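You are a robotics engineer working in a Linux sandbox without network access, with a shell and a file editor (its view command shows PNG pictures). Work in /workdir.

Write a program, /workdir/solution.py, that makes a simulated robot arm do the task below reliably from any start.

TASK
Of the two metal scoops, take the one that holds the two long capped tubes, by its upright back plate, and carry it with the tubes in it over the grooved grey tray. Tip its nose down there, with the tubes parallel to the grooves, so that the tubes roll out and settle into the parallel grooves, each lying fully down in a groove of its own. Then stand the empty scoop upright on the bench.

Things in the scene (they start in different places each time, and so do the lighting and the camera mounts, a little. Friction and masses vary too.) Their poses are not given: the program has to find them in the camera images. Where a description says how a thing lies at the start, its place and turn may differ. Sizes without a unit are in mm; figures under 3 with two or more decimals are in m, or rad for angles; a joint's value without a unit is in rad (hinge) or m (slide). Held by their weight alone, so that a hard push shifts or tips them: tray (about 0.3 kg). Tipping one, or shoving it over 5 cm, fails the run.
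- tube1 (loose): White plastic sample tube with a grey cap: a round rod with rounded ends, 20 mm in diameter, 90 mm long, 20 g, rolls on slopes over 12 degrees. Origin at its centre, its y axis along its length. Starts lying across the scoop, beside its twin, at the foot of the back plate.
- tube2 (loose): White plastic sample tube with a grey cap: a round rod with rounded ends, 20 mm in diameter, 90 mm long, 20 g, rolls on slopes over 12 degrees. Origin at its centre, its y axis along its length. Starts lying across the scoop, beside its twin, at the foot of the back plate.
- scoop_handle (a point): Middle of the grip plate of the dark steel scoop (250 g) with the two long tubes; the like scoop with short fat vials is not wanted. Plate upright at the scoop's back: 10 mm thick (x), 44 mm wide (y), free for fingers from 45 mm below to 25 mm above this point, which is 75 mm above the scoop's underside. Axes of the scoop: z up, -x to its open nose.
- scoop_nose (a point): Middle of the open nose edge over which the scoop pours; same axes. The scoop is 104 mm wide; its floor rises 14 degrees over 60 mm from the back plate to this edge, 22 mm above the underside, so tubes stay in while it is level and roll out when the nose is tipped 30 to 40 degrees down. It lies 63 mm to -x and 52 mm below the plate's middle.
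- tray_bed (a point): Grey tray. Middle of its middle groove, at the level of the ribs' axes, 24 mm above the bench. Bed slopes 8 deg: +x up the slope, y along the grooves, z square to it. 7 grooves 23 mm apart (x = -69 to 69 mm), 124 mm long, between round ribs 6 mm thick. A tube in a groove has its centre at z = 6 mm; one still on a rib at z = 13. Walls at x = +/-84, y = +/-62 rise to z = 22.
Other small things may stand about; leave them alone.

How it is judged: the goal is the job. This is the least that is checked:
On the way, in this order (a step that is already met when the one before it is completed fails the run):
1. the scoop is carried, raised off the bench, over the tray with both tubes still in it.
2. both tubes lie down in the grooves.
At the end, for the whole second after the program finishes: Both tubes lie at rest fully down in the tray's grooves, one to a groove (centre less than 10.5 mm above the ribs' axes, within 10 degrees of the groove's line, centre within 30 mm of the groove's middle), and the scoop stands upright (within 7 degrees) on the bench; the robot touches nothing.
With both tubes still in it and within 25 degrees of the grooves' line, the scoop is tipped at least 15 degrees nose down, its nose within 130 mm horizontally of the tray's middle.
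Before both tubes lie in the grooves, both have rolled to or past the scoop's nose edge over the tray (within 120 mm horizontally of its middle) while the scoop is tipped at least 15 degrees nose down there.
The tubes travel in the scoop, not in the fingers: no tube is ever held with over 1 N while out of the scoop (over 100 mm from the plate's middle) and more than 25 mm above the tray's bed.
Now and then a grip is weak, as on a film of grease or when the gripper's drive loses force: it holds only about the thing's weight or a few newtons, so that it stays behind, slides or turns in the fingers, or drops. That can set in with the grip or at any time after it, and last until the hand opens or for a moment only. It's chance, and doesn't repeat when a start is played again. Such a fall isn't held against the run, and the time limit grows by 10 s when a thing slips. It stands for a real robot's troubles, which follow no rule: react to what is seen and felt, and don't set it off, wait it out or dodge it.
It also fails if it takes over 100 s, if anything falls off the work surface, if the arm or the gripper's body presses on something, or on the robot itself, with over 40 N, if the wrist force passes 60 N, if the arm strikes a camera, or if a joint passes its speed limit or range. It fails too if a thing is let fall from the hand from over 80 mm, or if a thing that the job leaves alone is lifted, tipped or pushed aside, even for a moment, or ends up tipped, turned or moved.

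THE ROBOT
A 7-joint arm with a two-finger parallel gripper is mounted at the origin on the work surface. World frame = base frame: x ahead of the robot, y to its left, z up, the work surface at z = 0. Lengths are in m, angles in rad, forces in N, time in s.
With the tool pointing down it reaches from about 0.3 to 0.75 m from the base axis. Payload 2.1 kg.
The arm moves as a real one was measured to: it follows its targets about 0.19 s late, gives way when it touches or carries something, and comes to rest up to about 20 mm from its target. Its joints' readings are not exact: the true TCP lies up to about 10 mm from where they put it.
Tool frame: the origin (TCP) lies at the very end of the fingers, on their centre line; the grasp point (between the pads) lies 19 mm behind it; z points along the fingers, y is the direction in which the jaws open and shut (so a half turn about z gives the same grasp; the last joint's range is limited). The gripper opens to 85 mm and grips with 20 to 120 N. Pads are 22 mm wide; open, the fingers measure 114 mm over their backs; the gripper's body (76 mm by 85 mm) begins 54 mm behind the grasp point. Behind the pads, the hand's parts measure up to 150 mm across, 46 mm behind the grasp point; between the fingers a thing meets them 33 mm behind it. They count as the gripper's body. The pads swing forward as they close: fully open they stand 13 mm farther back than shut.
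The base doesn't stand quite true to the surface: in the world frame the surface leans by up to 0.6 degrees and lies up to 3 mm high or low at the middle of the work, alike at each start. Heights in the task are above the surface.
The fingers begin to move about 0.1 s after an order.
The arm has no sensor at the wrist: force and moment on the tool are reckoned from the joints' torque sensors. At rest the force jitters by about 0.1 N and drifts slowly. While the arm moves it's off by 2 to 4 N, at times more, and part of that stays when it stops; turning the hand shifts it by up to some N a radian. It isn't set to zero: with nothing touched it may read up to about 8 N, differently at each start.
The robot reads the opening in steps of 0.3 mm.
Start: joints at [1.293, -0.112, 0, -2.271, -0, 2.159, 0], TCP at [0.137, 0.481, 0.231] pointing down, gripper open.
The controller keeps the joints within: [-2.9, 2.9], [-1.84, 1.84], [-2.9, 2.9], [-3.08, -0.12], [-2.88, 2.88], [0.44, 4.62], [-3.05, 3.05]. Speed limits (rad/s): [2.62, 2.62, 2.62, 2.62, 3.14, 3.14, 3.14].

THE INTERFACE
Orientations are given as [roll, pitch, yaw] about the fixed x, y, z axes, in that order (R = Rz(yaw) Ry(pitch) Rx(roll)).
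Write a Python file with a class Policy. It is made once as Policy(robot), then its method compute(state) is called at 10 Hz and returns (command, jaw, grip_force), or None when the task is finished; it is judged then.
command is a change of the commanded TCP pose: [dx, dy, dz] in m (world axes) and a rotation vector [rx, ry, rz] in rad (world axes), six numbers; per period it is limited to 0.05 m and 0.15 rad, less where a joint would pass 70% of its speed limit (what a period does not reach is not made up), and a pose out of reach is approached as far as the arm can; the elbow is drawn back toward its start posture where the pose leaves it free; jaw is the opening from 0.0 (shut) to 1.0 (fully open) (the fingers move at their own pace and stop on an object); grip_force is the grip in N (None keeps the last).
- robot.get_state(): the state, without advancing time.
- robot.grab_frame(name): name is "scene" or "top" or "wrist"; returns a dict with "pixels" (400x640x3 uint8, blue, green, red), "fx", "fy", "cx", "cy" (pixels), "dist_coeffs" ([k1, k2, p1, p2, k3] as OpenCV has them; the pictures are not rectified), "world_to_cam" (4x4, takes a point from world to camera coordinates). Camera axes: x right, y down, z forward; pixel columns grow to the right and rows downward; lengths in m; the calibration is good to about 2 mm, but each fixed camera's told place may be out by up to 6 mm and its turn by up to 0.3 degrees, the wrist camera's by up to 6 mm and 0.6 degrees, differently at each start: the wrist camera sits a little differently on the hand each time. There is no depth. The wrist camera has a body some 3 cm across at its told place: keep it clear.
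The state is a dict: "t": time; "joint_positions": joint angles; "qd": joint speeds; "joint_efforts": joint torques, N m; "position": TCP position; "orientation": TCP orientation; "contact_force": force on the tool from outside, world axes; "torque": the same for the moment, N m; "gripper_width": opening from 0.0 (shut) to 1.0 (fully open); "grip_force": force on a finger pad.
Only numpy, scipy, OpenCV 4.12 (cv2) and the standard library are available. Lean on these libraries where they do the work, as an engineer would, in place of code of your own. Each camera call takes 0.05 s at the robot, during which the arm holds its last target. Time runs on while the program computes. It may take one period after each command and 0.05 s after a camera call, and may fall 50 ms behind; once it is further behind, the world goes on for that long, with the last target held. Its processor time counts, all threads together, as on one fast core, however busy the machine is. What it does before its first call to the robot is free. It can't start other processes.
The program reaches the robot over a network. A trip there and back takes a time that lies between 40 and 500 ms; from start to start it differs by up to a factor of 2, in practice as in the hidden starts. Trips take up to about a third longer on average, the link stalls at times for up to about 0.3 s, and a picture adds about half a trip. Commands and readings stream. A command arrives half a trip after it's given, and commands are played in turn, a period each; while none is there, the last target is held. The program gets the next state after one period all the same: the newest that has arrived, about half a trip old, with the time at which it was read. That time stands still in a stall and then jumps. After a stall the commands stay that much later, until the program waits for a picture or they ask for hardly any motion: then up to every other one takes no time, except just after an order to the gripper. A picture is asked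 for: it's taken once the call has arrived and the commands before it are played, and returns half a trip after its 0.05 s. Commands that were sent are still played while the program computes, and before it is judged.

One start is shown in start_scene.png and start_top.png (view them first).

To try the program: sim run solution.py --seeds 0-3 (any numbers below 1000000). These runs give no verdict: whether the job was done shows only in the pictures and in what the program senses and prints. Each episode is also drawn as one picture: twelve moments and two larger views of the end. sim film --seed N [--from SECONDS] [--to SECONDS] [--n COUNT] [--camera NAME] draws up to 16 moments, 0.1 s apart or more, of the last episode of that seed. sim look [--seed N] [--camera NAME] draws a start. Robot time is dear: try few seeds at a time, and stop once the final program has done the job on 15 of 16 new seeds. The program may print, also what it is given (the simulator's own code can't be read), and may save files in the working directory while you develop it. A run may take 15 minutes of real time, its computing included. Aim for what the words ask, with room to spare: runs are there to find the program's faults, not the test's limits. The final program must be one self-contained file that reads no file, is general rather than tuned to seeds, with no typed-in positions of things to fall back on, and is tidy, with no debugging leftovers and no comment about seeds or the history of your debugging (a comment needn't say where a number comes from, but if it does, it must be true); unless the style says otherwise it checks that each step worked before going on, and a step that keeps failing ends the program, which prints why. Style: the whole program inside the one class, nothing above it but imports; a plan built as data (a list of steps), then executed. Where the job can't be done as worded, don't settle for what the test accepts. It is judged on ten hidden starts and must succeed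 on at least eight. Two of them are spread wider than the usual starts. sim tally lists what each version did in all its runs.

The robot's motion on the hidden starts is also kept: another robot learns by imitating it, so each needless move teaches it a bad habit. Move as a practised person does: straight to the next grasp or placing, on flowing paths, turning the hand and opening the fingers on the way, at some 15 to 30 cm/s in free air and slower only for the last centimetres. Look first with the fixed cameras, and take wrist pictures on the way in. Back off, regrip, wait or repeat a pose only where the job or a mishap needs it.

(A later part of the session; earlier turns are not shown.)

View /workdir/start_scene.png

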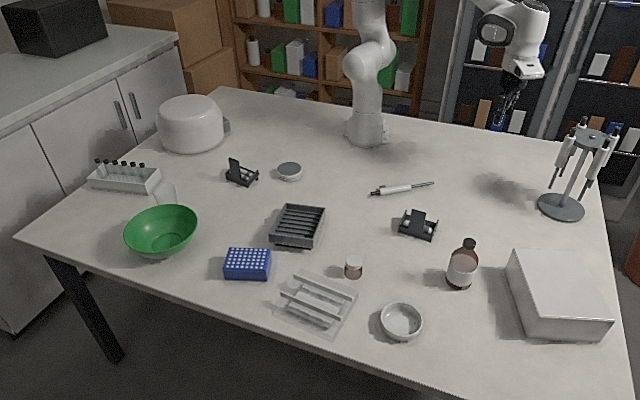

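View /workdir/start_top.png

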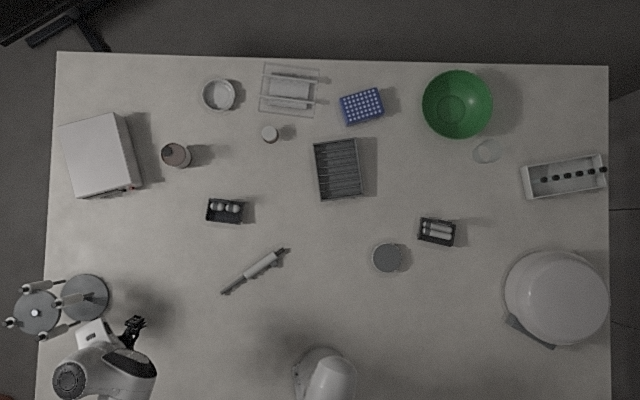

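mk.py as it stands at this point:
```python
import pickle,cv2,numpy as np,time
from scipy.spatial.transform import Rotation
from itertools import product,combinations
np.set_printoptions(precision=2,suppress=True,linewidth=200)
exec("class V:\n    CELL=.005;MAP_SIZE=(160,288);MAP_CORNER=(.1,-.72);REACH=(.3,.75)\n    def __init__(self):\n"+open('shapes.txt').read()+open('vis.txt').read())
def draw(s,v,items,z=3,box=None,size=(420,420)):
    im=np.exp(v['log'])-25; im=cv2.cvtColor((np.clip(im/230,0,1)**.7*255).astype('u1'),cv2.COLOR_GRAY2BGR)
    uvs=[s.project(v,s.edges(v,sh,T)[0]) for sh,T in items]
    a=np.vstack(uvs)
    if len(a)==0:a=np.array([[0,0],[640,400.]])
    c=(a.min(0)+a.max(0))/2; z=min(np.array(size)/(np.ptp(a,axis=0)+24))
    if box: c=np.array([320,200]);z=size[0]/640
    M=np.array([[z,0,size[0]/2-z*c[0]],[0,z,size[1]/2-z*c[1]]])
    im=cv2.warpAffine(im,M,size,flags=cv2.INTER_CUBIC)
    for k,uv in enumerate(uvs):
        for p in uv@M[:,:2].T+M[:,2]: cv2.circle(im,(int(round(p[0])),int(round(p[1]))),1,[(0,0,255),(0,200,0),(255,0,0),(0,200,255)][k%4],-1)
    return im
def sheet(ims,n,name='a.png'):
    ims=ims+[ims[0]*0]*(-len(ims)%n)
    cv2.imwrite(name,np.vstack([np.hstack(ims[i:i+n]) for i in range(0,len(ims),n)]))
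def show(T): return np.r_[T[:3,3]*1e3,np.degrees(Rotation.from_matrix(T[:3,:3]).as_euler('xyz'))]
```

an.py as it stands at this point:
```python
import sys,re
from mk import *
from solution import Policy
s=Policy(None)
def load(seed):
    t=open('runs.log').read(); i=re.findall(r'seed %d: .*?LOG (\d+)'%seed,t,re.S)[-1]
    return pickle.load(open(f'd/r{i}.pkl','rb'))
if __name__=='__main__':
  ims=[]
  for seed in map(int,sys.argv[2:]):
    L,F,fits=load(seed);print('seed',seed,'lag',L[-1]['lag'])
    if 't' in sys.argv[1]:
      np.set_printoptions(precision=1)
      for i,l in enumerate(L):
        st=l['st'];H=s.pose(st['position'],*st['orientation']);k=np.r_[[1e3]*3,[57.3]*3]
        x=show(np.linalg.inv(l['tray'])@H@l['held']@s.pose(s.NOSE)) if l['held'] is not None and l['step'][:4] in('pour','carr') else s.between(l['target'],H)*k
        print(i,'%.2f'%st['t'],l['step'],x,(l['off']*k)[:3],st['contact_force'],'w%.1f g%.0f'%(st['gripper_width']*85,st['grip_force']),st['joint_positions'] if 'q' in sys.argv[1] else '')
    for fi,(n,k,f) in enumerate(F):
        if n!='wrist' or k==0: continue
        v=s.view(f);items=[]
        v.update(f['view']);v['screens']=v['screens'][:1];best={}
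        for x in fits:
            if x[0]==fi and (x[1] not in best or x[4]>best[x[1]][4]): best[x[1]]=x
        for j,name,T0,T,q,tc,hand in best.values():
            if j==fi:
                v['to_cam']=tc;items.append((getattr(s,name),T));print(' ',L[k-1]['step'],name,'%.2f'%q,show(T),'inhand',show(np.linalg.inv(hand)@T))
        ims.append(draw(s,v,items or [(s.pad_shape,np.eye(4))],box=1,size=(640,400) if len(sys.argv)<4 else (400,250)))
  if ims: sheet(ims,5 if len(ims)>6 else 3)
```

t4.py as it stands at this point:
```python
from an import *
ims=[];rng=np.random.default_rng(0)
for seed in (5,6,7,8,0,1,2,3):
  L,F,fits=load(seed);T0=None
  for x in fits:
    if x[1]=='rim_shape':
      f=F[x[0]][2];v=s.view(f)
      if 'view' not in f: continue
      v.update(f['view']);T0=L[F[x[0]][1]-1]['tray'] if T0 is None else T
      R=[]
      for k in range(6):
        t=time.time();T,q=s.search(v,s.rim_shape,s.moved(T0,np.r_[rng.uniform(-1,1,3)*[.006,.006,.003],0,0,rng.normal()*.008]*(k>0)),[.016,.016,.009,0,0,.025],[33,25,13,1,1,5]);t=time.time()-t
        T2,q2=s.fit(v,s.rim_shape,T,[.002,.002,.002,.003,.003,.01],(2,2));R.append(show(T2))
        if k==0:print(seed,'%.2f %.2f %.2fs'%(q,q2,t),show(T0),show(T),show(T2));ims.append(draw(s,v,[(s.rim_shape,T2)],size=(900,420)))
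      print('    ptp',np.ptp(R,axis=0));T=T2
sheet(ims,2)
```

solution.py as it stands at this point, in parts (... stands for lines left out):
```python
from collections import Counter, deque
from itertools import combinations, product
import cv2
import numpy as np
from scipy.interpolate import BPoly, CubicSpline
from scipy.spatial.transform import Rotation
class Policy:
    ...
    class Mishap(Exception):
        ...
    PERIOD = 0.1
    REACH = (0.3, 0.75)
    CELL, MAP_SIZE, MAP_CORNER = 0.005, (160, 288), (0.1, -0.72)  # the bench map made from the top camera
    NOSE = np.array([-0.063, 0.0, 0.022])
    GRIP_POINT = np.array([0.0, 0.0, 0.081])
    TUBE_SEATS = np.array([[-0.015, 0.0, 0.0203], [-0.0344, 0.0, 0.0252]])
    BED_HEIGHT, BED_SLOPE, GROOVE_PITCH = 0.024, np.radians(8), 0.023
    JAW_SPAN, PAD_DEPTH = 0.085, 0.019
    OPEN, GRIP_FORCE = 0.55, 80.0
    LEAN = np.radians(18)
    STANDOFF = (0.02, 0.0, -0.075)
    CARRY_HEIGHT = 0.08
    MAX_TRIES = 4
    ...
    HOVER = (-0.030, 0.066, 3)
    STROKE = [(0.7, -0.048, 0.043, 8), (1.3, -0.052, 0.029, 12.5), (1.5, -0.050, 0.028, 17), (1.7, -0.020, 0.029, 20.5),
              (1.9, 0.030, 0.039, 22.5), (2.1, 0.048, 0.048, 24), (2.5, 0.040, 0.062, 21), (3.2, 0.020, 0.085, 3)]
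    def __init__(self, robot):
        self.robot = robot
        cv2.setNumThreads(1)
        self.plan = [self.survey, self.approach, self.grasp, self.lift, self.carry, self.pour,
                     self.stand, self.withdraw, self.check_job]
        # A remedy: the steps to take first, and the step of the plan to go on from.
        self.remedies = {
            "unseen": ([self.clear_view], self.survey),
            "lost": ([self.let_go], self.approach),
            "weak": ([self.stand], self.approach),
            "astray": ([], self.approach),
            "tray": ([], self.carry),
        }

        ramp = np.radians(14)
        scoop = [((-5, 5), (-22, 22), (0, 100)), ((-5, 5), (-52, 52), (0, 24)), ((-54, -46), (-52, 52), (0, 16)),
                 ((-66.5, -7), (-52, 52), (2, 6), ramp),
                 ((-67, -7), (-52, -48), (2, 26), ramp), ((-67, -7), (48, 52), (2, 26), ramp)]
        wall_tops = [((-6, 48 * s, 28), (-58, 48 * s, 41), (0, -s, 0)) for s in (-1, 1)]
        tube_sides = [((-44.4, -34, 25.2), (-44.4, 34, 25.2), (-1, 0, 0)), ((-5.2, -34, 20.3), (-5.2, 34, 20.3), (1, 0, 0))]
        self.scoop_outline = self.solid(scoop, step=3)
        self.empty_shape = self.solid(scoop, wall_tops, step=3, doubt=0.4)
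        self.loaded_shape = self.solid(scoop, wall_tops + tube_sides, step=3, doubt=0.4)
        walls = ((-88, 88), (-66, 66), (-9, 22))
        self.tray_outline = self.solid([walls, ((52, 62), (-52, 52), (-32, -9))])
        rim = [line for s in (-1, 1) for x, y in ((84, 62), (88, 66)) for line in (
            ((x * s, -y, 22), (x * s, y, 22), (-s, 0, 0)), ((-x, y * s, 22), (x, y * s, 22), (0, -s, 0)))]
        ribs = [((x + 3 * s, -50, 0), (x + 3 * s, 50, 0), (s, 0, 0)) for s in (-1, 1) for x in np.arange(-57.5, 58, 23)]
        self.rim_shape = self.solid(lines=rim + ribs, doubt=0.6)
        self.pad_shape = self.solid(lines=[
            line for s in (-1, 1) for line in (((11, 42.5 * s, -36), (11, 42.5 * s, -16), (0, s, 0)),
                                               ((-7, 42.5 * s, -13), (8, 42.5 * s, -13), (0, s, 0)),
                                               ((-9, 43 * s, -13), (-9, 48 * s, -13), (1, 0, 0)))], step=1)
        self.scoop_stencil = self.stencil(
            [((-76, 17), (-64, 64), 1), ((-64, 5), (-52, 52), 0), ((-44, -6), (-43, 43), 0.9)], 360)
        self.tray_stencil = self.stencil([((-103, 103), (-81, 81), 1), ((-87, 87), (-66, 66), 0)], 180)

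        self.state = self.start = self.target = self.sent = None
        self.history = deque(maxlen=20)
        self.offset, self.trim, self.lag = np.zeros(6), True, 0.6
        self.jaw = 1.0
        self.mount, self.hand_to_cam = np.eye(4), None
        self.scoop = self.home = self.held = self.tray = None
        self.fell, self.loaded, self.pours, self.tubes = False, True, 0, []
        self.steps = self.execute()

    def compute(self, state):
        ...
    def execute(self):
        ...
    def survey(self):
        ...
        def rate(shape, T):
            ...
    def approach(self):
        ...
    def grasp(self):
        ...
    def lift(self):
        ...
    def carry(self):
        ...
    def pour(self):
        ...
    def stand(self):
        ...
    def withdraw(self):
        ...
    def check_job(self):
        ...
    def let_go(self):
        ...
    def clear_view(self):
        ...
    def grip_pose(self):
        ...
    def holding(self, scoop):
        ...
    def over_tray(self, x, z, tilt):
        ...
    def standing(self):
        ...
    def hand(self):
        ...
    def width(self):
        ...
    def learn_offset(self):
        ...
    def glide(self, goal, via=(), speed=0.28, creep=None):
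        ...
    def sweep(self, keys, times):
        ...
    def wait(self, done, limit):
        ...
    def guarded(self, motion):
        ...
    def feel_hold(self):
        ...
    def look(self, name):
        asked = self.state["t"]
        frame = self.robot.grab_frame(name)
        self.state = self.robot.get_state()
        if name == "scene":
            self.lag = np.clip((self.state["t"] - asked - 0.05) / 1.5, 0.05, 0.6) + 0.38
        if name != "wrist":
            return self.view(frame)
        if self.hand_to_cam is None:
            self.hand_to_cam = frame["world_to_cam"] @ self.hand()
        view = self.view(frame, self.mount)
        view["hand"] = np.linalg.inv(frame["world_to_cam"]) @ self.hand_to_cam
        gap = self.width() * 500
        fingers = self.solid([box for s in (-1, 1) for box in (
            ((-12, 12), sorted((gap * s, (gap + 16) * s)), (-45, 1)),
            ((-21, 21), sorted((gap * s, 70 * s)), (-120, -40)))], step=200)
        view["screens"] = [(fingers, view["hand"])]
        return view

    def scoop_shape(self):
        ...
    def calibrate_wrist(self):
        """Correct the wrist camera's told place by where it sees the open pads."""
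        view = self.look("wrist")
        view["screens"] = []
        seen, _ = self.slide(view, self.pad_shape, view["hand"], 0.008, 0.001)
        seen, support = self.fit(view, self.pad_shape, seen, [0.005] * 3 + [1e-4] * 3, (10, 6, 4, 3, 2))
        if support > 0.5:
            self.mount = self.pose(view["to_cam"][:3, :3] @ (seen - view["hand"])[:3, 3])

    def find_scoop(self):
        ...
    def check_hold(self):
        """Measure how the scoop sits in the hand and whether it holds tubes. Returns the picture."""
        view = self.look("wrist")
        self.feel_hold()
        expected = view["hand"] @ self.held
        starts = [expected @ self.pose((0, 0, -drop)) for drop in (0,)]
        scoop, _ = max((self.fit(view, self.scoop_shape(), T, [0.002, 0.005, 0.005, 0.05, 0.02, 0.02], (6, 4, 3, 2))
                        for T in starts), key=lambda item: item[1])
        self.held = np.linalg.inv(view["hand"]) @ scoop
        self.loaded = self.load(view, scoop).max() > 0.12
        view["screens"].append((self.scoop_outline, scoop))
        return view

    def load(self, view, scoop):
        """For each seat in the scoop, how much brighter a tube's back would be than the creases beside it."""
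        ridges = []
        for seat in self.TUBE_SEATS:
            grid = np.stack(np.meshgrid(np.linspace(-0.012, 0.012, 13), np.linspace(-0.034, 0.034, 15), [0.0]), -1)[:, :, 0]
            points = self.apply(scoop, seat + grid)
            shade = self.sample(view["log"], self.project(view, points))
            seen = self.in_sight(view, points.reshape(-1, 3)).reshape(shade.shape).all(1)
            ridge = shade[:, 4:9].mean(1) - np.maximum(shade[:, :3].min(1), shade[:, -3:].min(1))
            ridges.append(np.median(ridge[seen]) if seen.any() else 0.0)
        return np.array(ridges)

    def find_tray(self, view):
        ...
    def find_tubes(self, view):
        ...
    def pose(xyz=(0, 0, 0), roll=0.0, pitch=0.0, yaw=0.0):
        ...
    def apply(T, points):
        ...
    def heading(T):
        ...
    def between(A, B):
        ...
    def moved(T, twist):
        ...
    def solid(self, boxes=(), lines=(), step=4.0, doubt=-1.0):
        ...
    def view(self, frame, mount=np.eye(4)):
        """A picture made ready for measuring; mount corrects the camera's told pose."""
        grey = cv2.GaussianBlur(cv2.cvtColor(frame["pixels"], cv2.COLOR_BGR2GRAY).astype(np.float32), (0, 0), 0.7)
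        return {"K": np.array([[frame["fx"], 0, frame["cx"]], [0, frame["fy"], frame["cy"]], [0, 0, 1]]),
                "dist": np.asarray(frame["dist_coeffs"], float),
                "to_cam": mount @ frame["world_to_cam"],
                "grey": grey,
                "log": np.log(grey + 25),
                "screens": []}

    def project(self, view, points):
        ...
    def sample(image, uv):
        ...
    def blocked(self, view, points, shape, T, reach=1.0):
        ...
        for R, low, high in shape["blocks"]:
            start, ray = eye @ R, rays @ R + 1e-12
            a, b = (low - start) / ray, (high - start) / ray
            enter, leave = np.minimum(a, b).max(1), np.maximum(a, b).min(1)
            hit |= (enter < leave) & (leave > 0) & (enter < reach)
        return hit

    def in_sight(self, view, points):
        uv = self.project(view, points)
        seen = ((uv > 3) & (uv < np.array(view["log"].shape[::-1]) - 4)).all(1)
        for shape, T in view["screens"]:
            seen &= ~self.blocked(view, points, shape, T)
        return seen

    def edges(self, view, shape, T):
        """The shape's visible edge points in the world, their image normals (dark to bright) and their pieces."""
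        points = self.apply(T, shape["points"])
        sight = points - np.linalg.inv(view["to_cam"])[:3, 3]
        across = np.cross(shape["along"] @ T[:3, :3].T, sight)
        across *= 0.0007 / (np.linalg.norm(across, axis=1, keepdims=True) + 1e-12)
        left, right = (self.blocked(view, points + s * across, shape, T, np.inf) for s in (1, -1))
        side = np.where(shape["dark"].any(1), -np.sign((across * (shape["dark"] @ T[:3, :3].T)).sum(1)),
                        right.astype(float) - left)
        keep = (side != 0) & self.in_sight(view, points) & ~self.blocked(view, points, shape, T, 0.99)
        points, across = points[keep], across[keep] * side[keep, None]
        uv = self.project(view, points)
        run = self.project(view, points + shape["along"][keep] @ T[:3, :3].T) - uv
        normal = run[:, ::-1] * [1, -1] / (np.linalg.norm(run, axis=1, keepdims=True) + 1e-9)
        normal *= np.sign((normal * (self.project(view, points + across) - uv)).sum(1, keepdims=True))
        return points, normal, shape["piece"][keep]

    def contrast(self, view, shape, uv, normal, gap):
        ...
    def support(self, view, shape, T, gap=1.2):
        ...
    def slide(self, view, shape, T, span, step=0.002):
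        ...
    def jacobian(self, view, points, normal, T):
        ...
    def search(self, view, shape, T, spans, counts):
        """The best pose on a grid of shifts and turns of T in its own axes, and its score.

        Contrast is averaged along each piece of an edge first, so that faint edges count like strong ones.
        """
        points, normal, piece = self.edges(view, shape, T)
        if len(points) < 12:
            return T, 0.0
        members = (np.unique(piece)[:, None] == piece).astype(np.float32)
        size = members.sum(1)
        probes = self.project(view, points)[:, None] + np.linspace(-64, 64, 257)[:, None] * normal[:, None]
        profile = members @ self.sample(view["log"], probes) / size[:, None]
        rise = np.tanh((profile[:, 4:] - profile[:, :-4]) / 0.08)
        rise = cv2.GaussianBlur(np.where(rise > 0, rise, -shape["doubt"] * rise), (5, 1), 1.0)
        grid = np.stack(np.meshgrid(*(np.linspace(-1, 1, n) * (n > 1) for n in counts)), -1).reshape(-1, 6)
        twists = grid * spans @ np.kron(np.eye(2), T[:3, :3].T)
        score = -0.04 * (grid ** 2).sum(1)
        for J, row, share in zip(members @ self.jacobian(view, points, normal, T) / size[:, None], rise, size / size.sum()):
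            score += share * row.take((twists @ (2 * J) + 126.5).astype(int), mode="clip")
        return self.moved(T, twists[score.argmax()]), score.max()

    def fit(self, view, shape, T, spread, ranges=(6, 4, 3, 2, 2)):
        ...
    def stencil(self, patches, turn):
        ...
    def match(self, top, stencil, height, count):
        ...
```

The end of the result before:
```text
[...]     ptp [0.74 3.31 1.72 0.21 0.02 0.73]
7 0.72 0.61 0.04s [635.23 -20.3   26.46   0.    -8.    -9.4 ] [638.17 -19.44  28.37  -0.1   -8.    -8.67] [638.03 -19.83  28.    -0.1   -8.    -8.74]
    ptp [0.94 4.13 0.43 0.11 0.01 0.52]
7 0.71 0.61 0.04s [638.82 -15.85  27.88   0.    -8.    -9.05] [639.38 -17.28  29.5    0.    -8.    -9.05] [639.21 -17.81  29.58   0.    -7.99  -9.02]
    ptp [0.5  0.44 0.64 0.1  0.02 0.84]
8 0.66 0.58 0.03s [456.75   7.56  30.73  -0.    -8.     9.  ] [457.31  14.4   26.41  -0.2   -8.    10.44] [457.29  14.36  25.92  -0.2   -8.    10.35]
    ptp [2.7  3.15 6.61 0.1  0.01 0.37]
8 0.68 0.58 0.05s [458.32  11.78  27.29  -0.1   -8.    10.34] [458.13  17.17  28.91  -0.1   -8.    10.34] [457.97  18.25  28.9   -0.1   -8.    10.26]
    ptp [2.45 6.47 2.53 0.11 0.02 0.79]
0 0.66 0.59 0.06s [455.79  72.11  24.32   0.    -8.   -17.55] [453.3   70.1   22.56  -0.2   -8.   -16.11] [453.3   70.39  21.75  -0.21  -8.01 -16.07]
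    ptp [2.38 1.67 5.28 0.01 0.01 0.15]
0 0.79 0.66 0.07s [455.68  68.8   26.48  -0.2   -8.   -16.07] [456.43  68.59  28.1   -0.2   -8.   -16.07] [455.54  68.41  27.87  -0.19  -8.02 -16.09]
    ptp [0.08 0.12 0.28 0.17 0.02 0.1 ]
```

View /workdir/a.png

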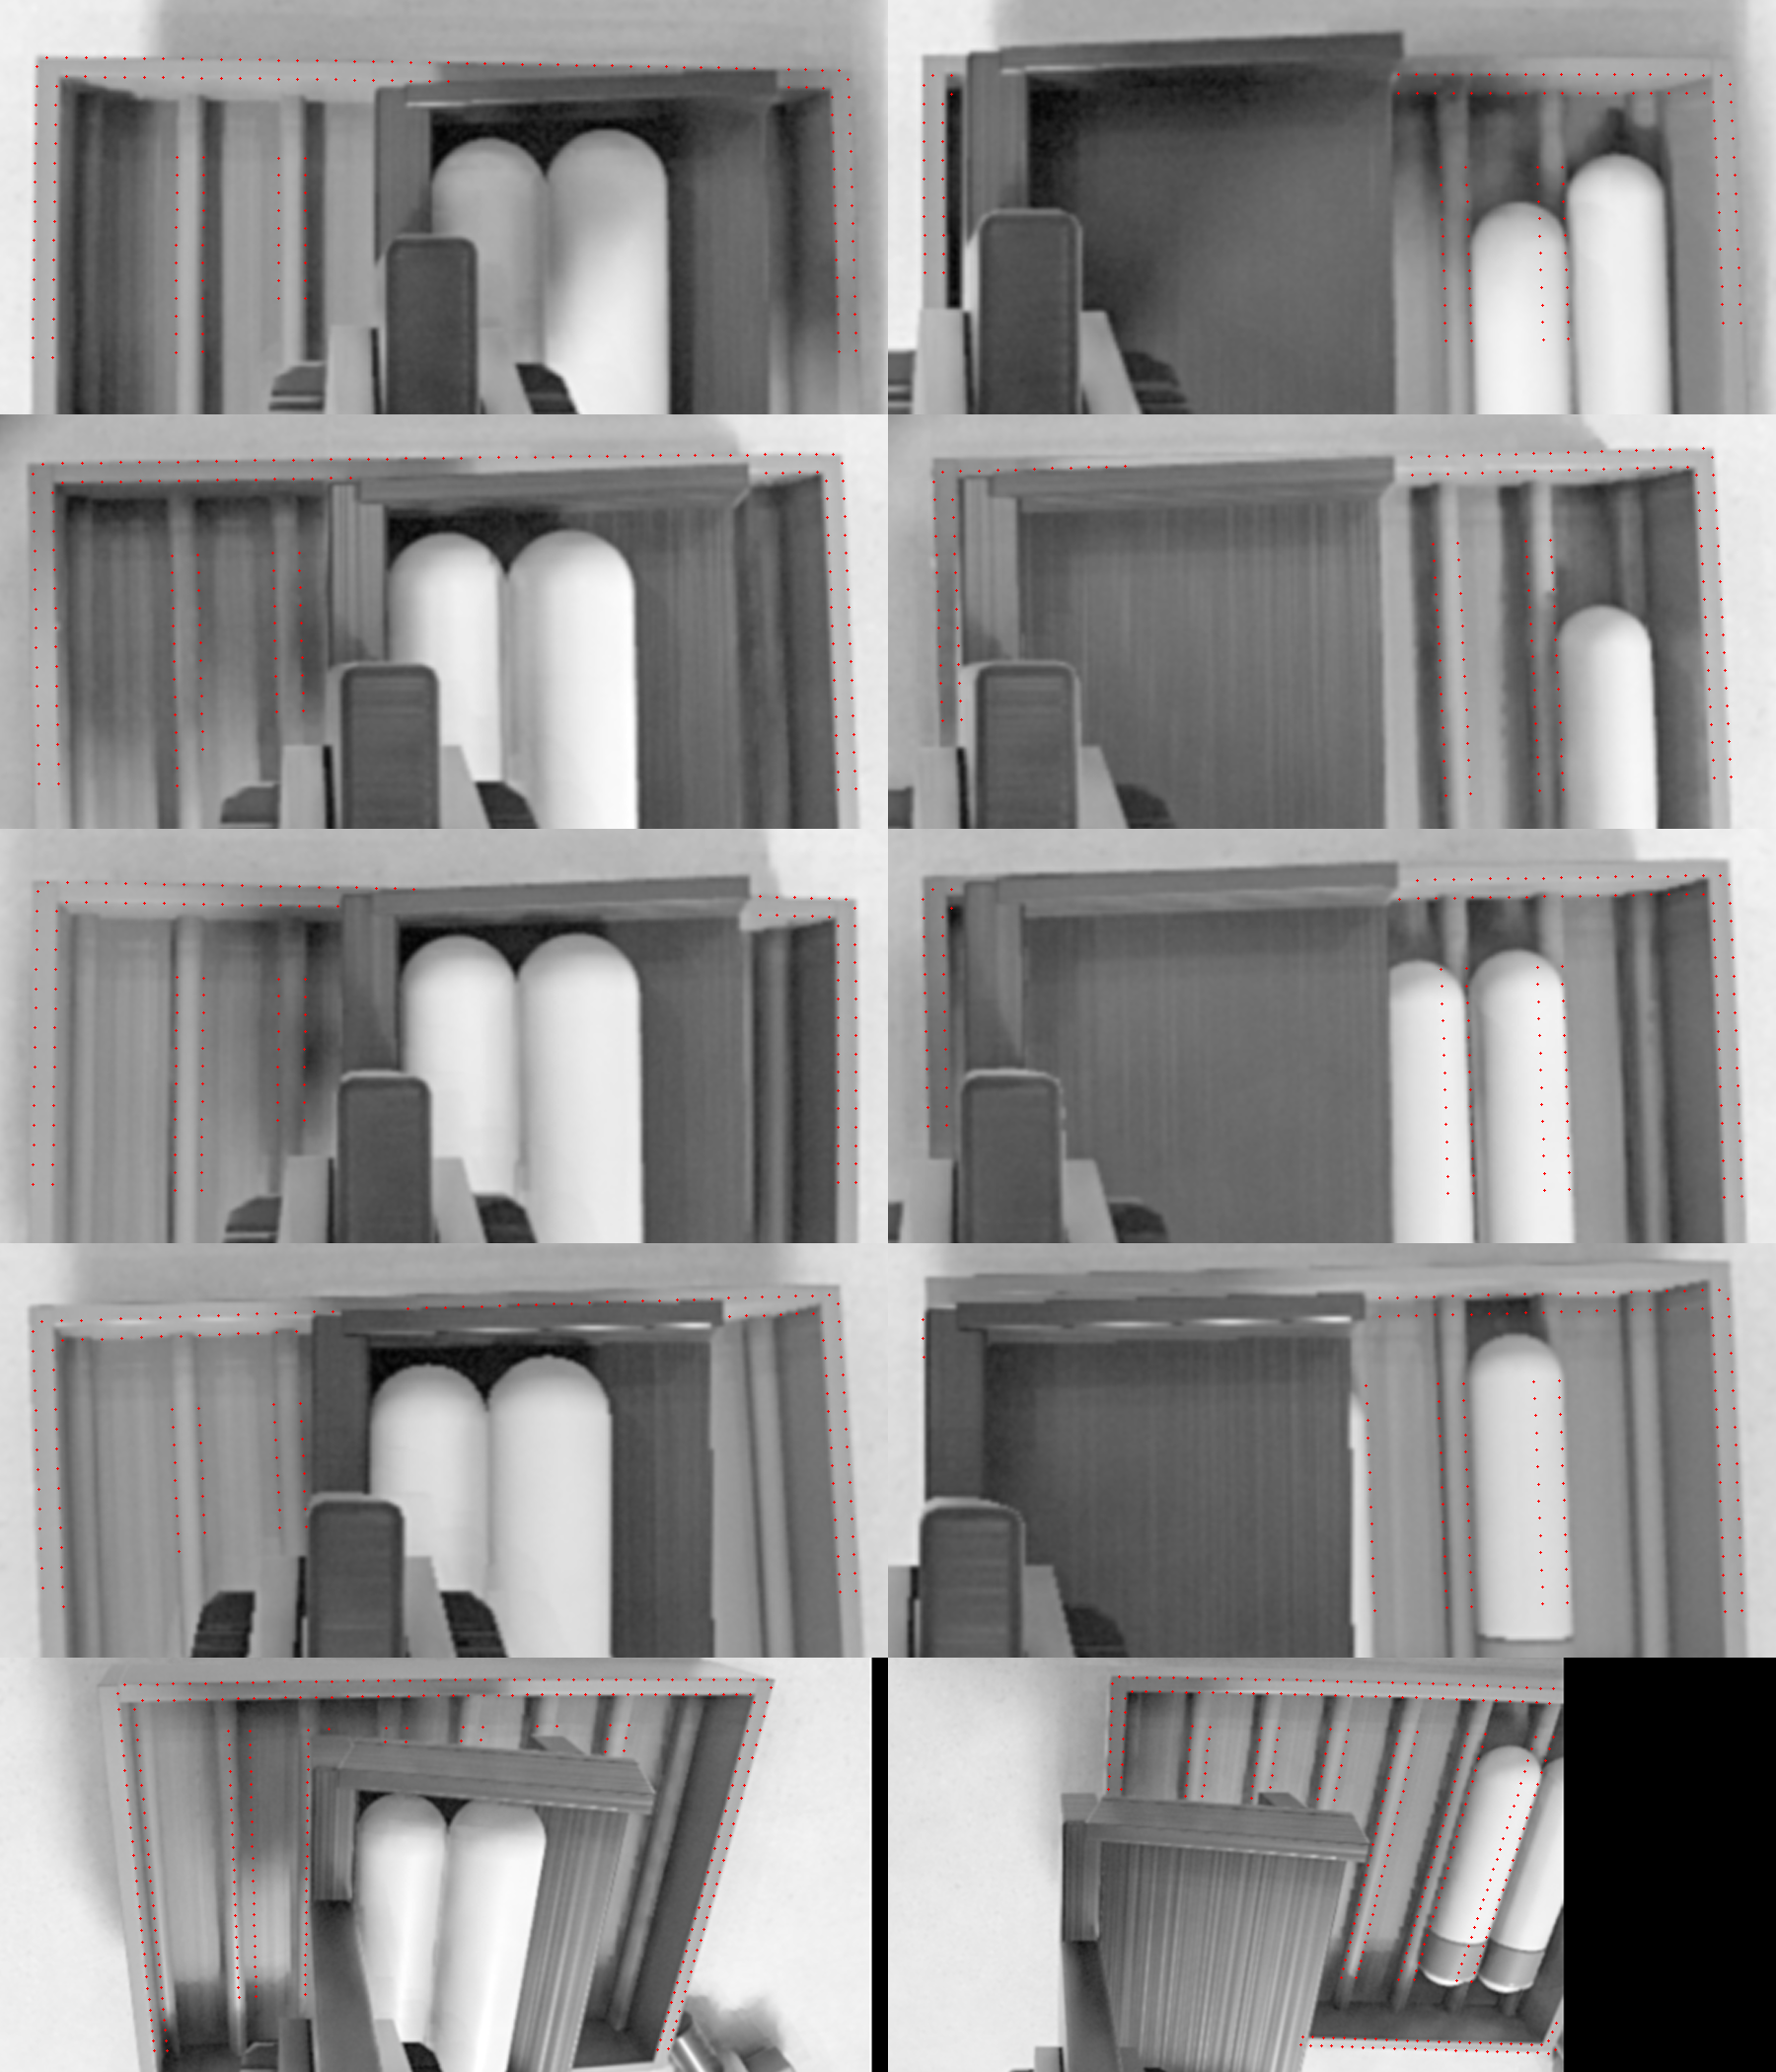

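```bash
cd /workdir; python3 - <<'E'
s=open('vis.txt').read()
s=s.replace('"screens": []}','"free": np.ones_like(grey)}')
a=s.index('    def in_sight');b=s.index('    def edges')
s=s[:a]+'''    def screen(self, view, shape, T):
        """Mark the part of the picture that the shape at pose T hides."""
        for R, low, high in shape["blocks"]:
            corners = self.project(view, self.apply(T, np.array(list(product(*zip(low, high)))) @ R.T))
            hull = cv2.convexHull(np.clip(corners, -2000, 2000).round().astype(np.int32))
            cv2.fillConvexPoly(view["free"], hull, 0)
            cv2.polylines(view["free"], [hull], True, 0, 6)

    def in_sight(self, view, uv):
        return ((uv > 2) & (uv < np.array(view["free"].shape[::-1]) - 3)).all(-1) & (self.sample(view["free"], uv) > 0.9)

'''+s[b:]
s=s.replace("def edges(self, view, shape, T):","def edges(self, view, shape, T, screened=True):")
s=s.replace("""        keep = (side != 0) & self.in_sight(view, points) & ~self.blocked(view, points, shape, T, 0.99)
""","""        keep = (side != 0) & ~self.blocked(view, points, shape, T, 0.99)
        if screened:
            keep &= self.in_sight(view, self.project(view, points))
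""")
s=s.replace("points, normal, piece = self.edges(view, shape, T)","points, normal, piece = self.edges(view, shape, T, screened=False)")
s=s.replace('''        profile = members @ self.sample(view["log"], probes) / size[:, None]
        rise = np.tanh((profile[:, 4:] - profile[:, :-4]) / 0.08)
        rise = cv2.GaussianBlur(np.where(rise > 0, rise, -shape["doubt"] * rise), (5, 1), 1.0)
''','''        profile, free = self.sample(view["log"], probes), self.in_sight(view, probes[:, 2:-2])
        seen = members @ free
        rise = np.tanh(members @ (free * (profile[:, 4:] - profile[:, :-4])) / np.maximum(seen, 1) / 0.08)
        rise = np.where(rise > 0, rise, -shape["doubt"] * rise)
        # A hidden stretch speaks neither for a pose nor against it.
        rise = cv2.GaussianBlur((rise - 0.4) * seen / max(seen[:, 126].sum(), 12), (5, 1), 1.0)
''')
s=s.replace('''        for J, row, share in zip(members @ self.jacobian(view, points, normal, T) / size[:, None], rise, size / size.sum()):
            score += share * row''','''        for J, row in zip(members @ self.jacobian(view, points, normal, T) / size[:, None], rise):
            score += row''').replace("-0.04 * (grid","-0.03 * (grid")
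open('vis.txt','w').write(s)
s=open('body.txt').read()
s=s.replace('''((-21, 21), sorted((gap * s, 70 * s)), (-120, -40)))], step=200)
        view["screens"] = [(fingers, view["hand"])]''','''((-15, 15), sorted((gap * s, 75 * s)), (-110, -48)))], step=200)
        self.screen(view, fingers, view["hand"])''').replace('''view["screens"] = []''','''view["free"][:] = 1''').replace('view["screens"].append((self.scoop_outline, scoop))','self.screen(view, self.scoop_outline, scoop)')
s=s.replace('''            points = self.apply(scoop, seat + grid)
            shade = self.sample(view["log"], self.project(view, points))
            seen = self.in_sight(view, points.reshape(-1, 3)).reshape(shade.shape).all(1)
''','''            uv = self.project(view, self.apply(scoop, seat + grid))
            shade, seen = self.sample(view["log"], uv), self.in_sight(view, uv).all(1)
''')
open('body.txt','w').write(s)
s=open('shapes.txt').read()
a=s.index('        rim = [');b=s.index('        ribs')
s=s[:a]+'''        sides = [box for s in (-1, 1) for box in ((sorted((84 * s, 88 * s)), *walls[1:]),
                                                  (walls[0], sorted((62 * s, 66 * s)), walls[2]))]
        rim = [line for s in (-1, 1) for line in (((84 * s, -62, 22), (84 * s, 62, 22), (-s, 0, 0)),
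                                                  ((-84, 62 * s, 22), (84, 62 * s, 22), (0, -s, 0)),
                                                  ((-80, 62 * s, -5), (80, 62 * s, -5), (0, -s, 0)))]
'''+s[b:].replace("self.solid(lines=rim + ribs,","self.solid(sides + [(*walls[:2], (-9, -5))], rim + ribs,")
open('shapes.txt','w').write(s)
s=open('an.py').read()
s=s.replace("if __name__","""def getview(L,F,fits,fi,scoop=False):
    n,k,f=F[fi];v=s.view(f);v['to_cam']=f['view']['to_cam'];v['hand']=f['view']['hand'];gap=L[min(k,len(L)-1)]['st']['gripper_width']*42.5
    s.screen(v,s.solid([box for q in (-1,1) for box in (((-12,12),sorted((gap*q,(gap+16)*q)),(-45,1)),((-15,15),sorted((gap*q,75*q)),(-110,-48)))],step=200),v['hand'])
    if scoop: s.screen(v,s.scoop_outline,max((x for x in fits if x[0]==fi and x[1]!='rim_shape'),key=lambda x:x[4])[3])
    return v
if __name__""").replace("v.update(f['view']);v['screens']=v['screens'][:1];best","v=getview(L,F,fits,fi);best").replace("  if ims:","  if ims and 't' not in sys.argv[1]:")
open('an.py','w').write(s)
s=open('t4.py').read().replace("v.update(f['view'])","v=getview(L,F,fits,x[0],1)").replace("5,6,7,8,0,1,2,3","5,6,7,8")
open('t4.py','w').write(s)
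E
cat head.txt shapes.txt body.txt vis.txt > solution.py; python3 t4.py
```

View /workdir/a.png

```text
5 0.38 0.67 0.12s [588.52  65.68  30.71   0.    -8.    -6.45] [592.51  63.89  29.78   0.1   -8.    -7.18] [593.08  63.84  29.22   0.1   -8.    -7.15]
    ptp [0.03 0.07 0.4  0.1  0.01 0.13]
5 0.28 0.56 0.15s [593.1   63.88  29.33   0.1   -8.01  -7.12] [593.14  62.53  27.85   0.2   -8.    -7.84] [592.91  62.76  27.97   0.2   -8.    -7.55]
    ptp [0.69 4.38 0.98 0.1  0.01 0.56]
6 0.40 0.71 0.13s [620.05  37.52  33.1    0.    -8.    -5.16] [618.38  36.33  29.86  -0.2   -8.    -3.71] [618.09  35.61  28.47  -0.19  -8.    -3.69]
    ptp [0.06 0.06 0.27 0.1  0.01 0.11]
6 0.49 0.77 0.17s [618.13  35.6   28.35  -0.1   -8.    -3.77] [618.13  35.6   28.35  -0.2   -8.    -3.04] [618.18  35.38  29.09  -0.21  -7.98  -3.1 ]
    ptp [0.51 4.31 0.65 0.12 0.01 0.75]
7 0.34 0.63 0.11s [635.23 -20.3   26.46   0.    -8.    -9.4 ] [638.17 -19.44  28.37  -0.1   -8.    -8.67] [638.   -19.81  27.98  -0.09  -8.    -8.69]
    ptp [0.19 0.08 0.8  0.1  0.01 0.22]
7 0.31 0.62 0.11s [638.07 -19.79  27.92   0.    -7.99  -8.79] [638.07 -19.79  27.92  -0.1   -7.99  -8.07] [638.29 -20.4   28.69  -0.1   -7.98  -8.29]
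    ptp [0.32 0.56 0.76 0.11 0.01 0.59]
8 0.25 0.60 0.13s [456.75   7.56  30.73  -0.    -8.     9.  ] [458.5   11.89  28.04  -0.1   -8.     9.72] [458.38  11.82  27.56  -0.1   -8.    10.01]
    ptp [0.73 0.32 1.59 0.19 0.   0.12]
8 0.34 0.58 0.15s [458.33  11.84  27.66  -0.    -8.    10.03] [459.1   11.97  29.28  -0.    -8.    10.03] [458.65  11.42  28.9    0.01  -8.     9.97]
    ptp [0.32 0.13 0.66 0.1  0.02 0.23]
```

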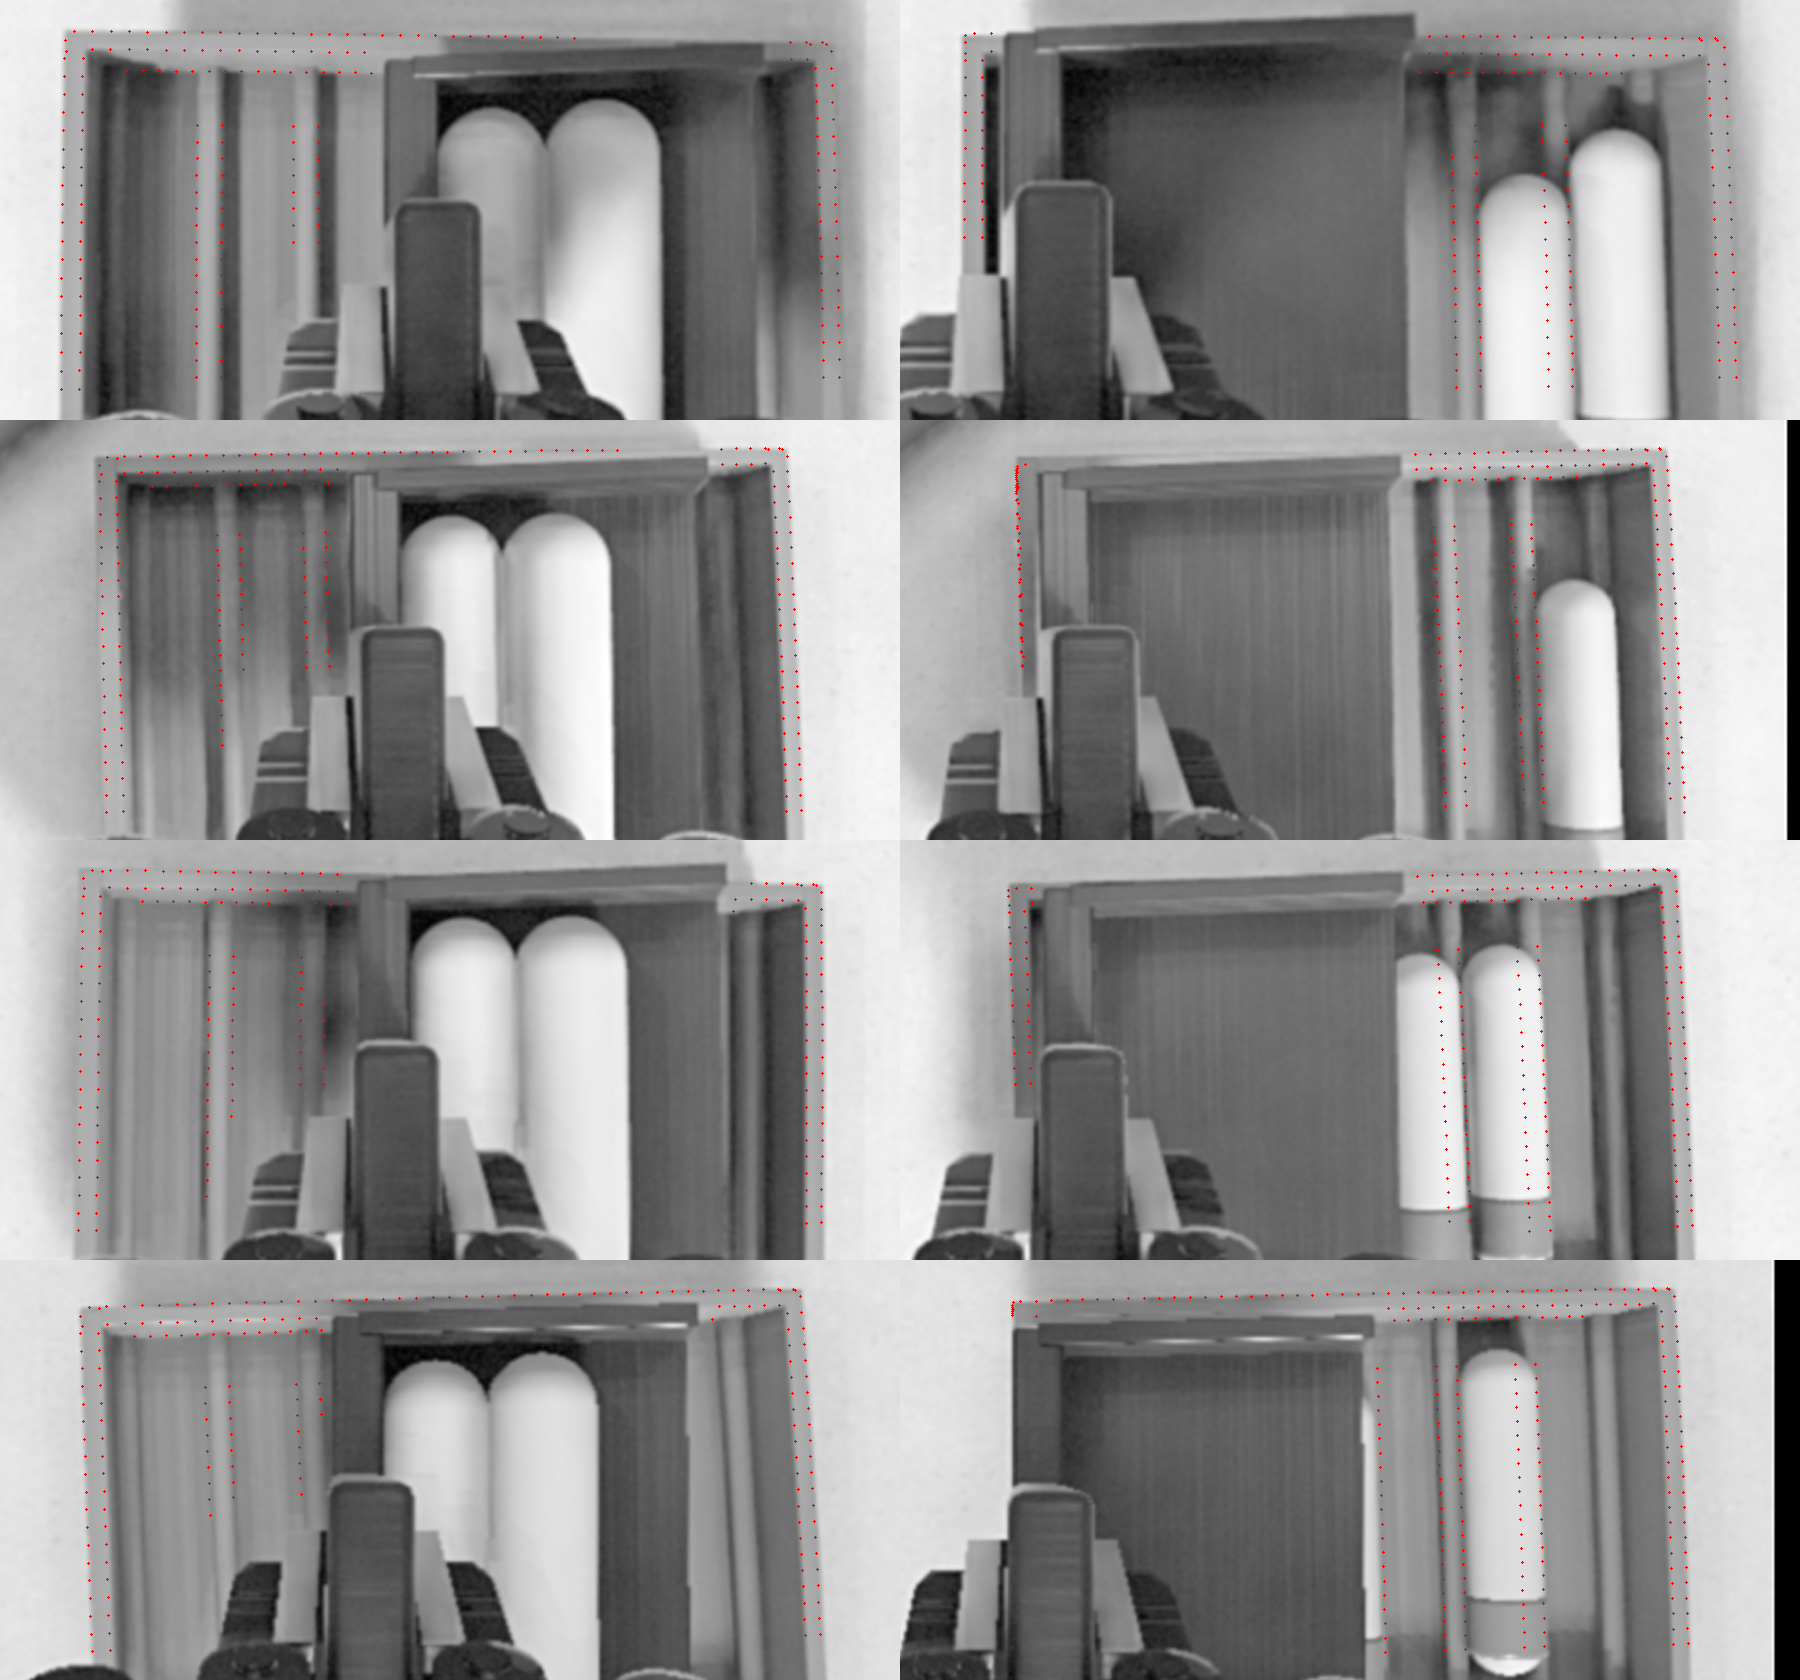

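```bash
cd /workdir; python3 - <<'E'
import cv2,glob,numpy as np
ims=[]
for s in (5,6,7,8):
    f=sorted(glob.glob(f'pics/film_*_{s}.png'))[-1];im=cv2.imread(f);ims.append(cv2.resize(im[720:1020,750:1130],None,fx=2,fy=2,interpolation=cv2.INTER_CUBIC))
cv2.imwrite('a.png',np.vstack([np.hstack(ims[:2]),np.hstack(ims[2:])]))
E
sim film --seed 6 --from 12.6 --to 13.7 --n 12 --camera wrist | sed 's/picture: //' | xargs -I{} cp {} b.png
```

View /workdir/a.png

View /workdir/b.png

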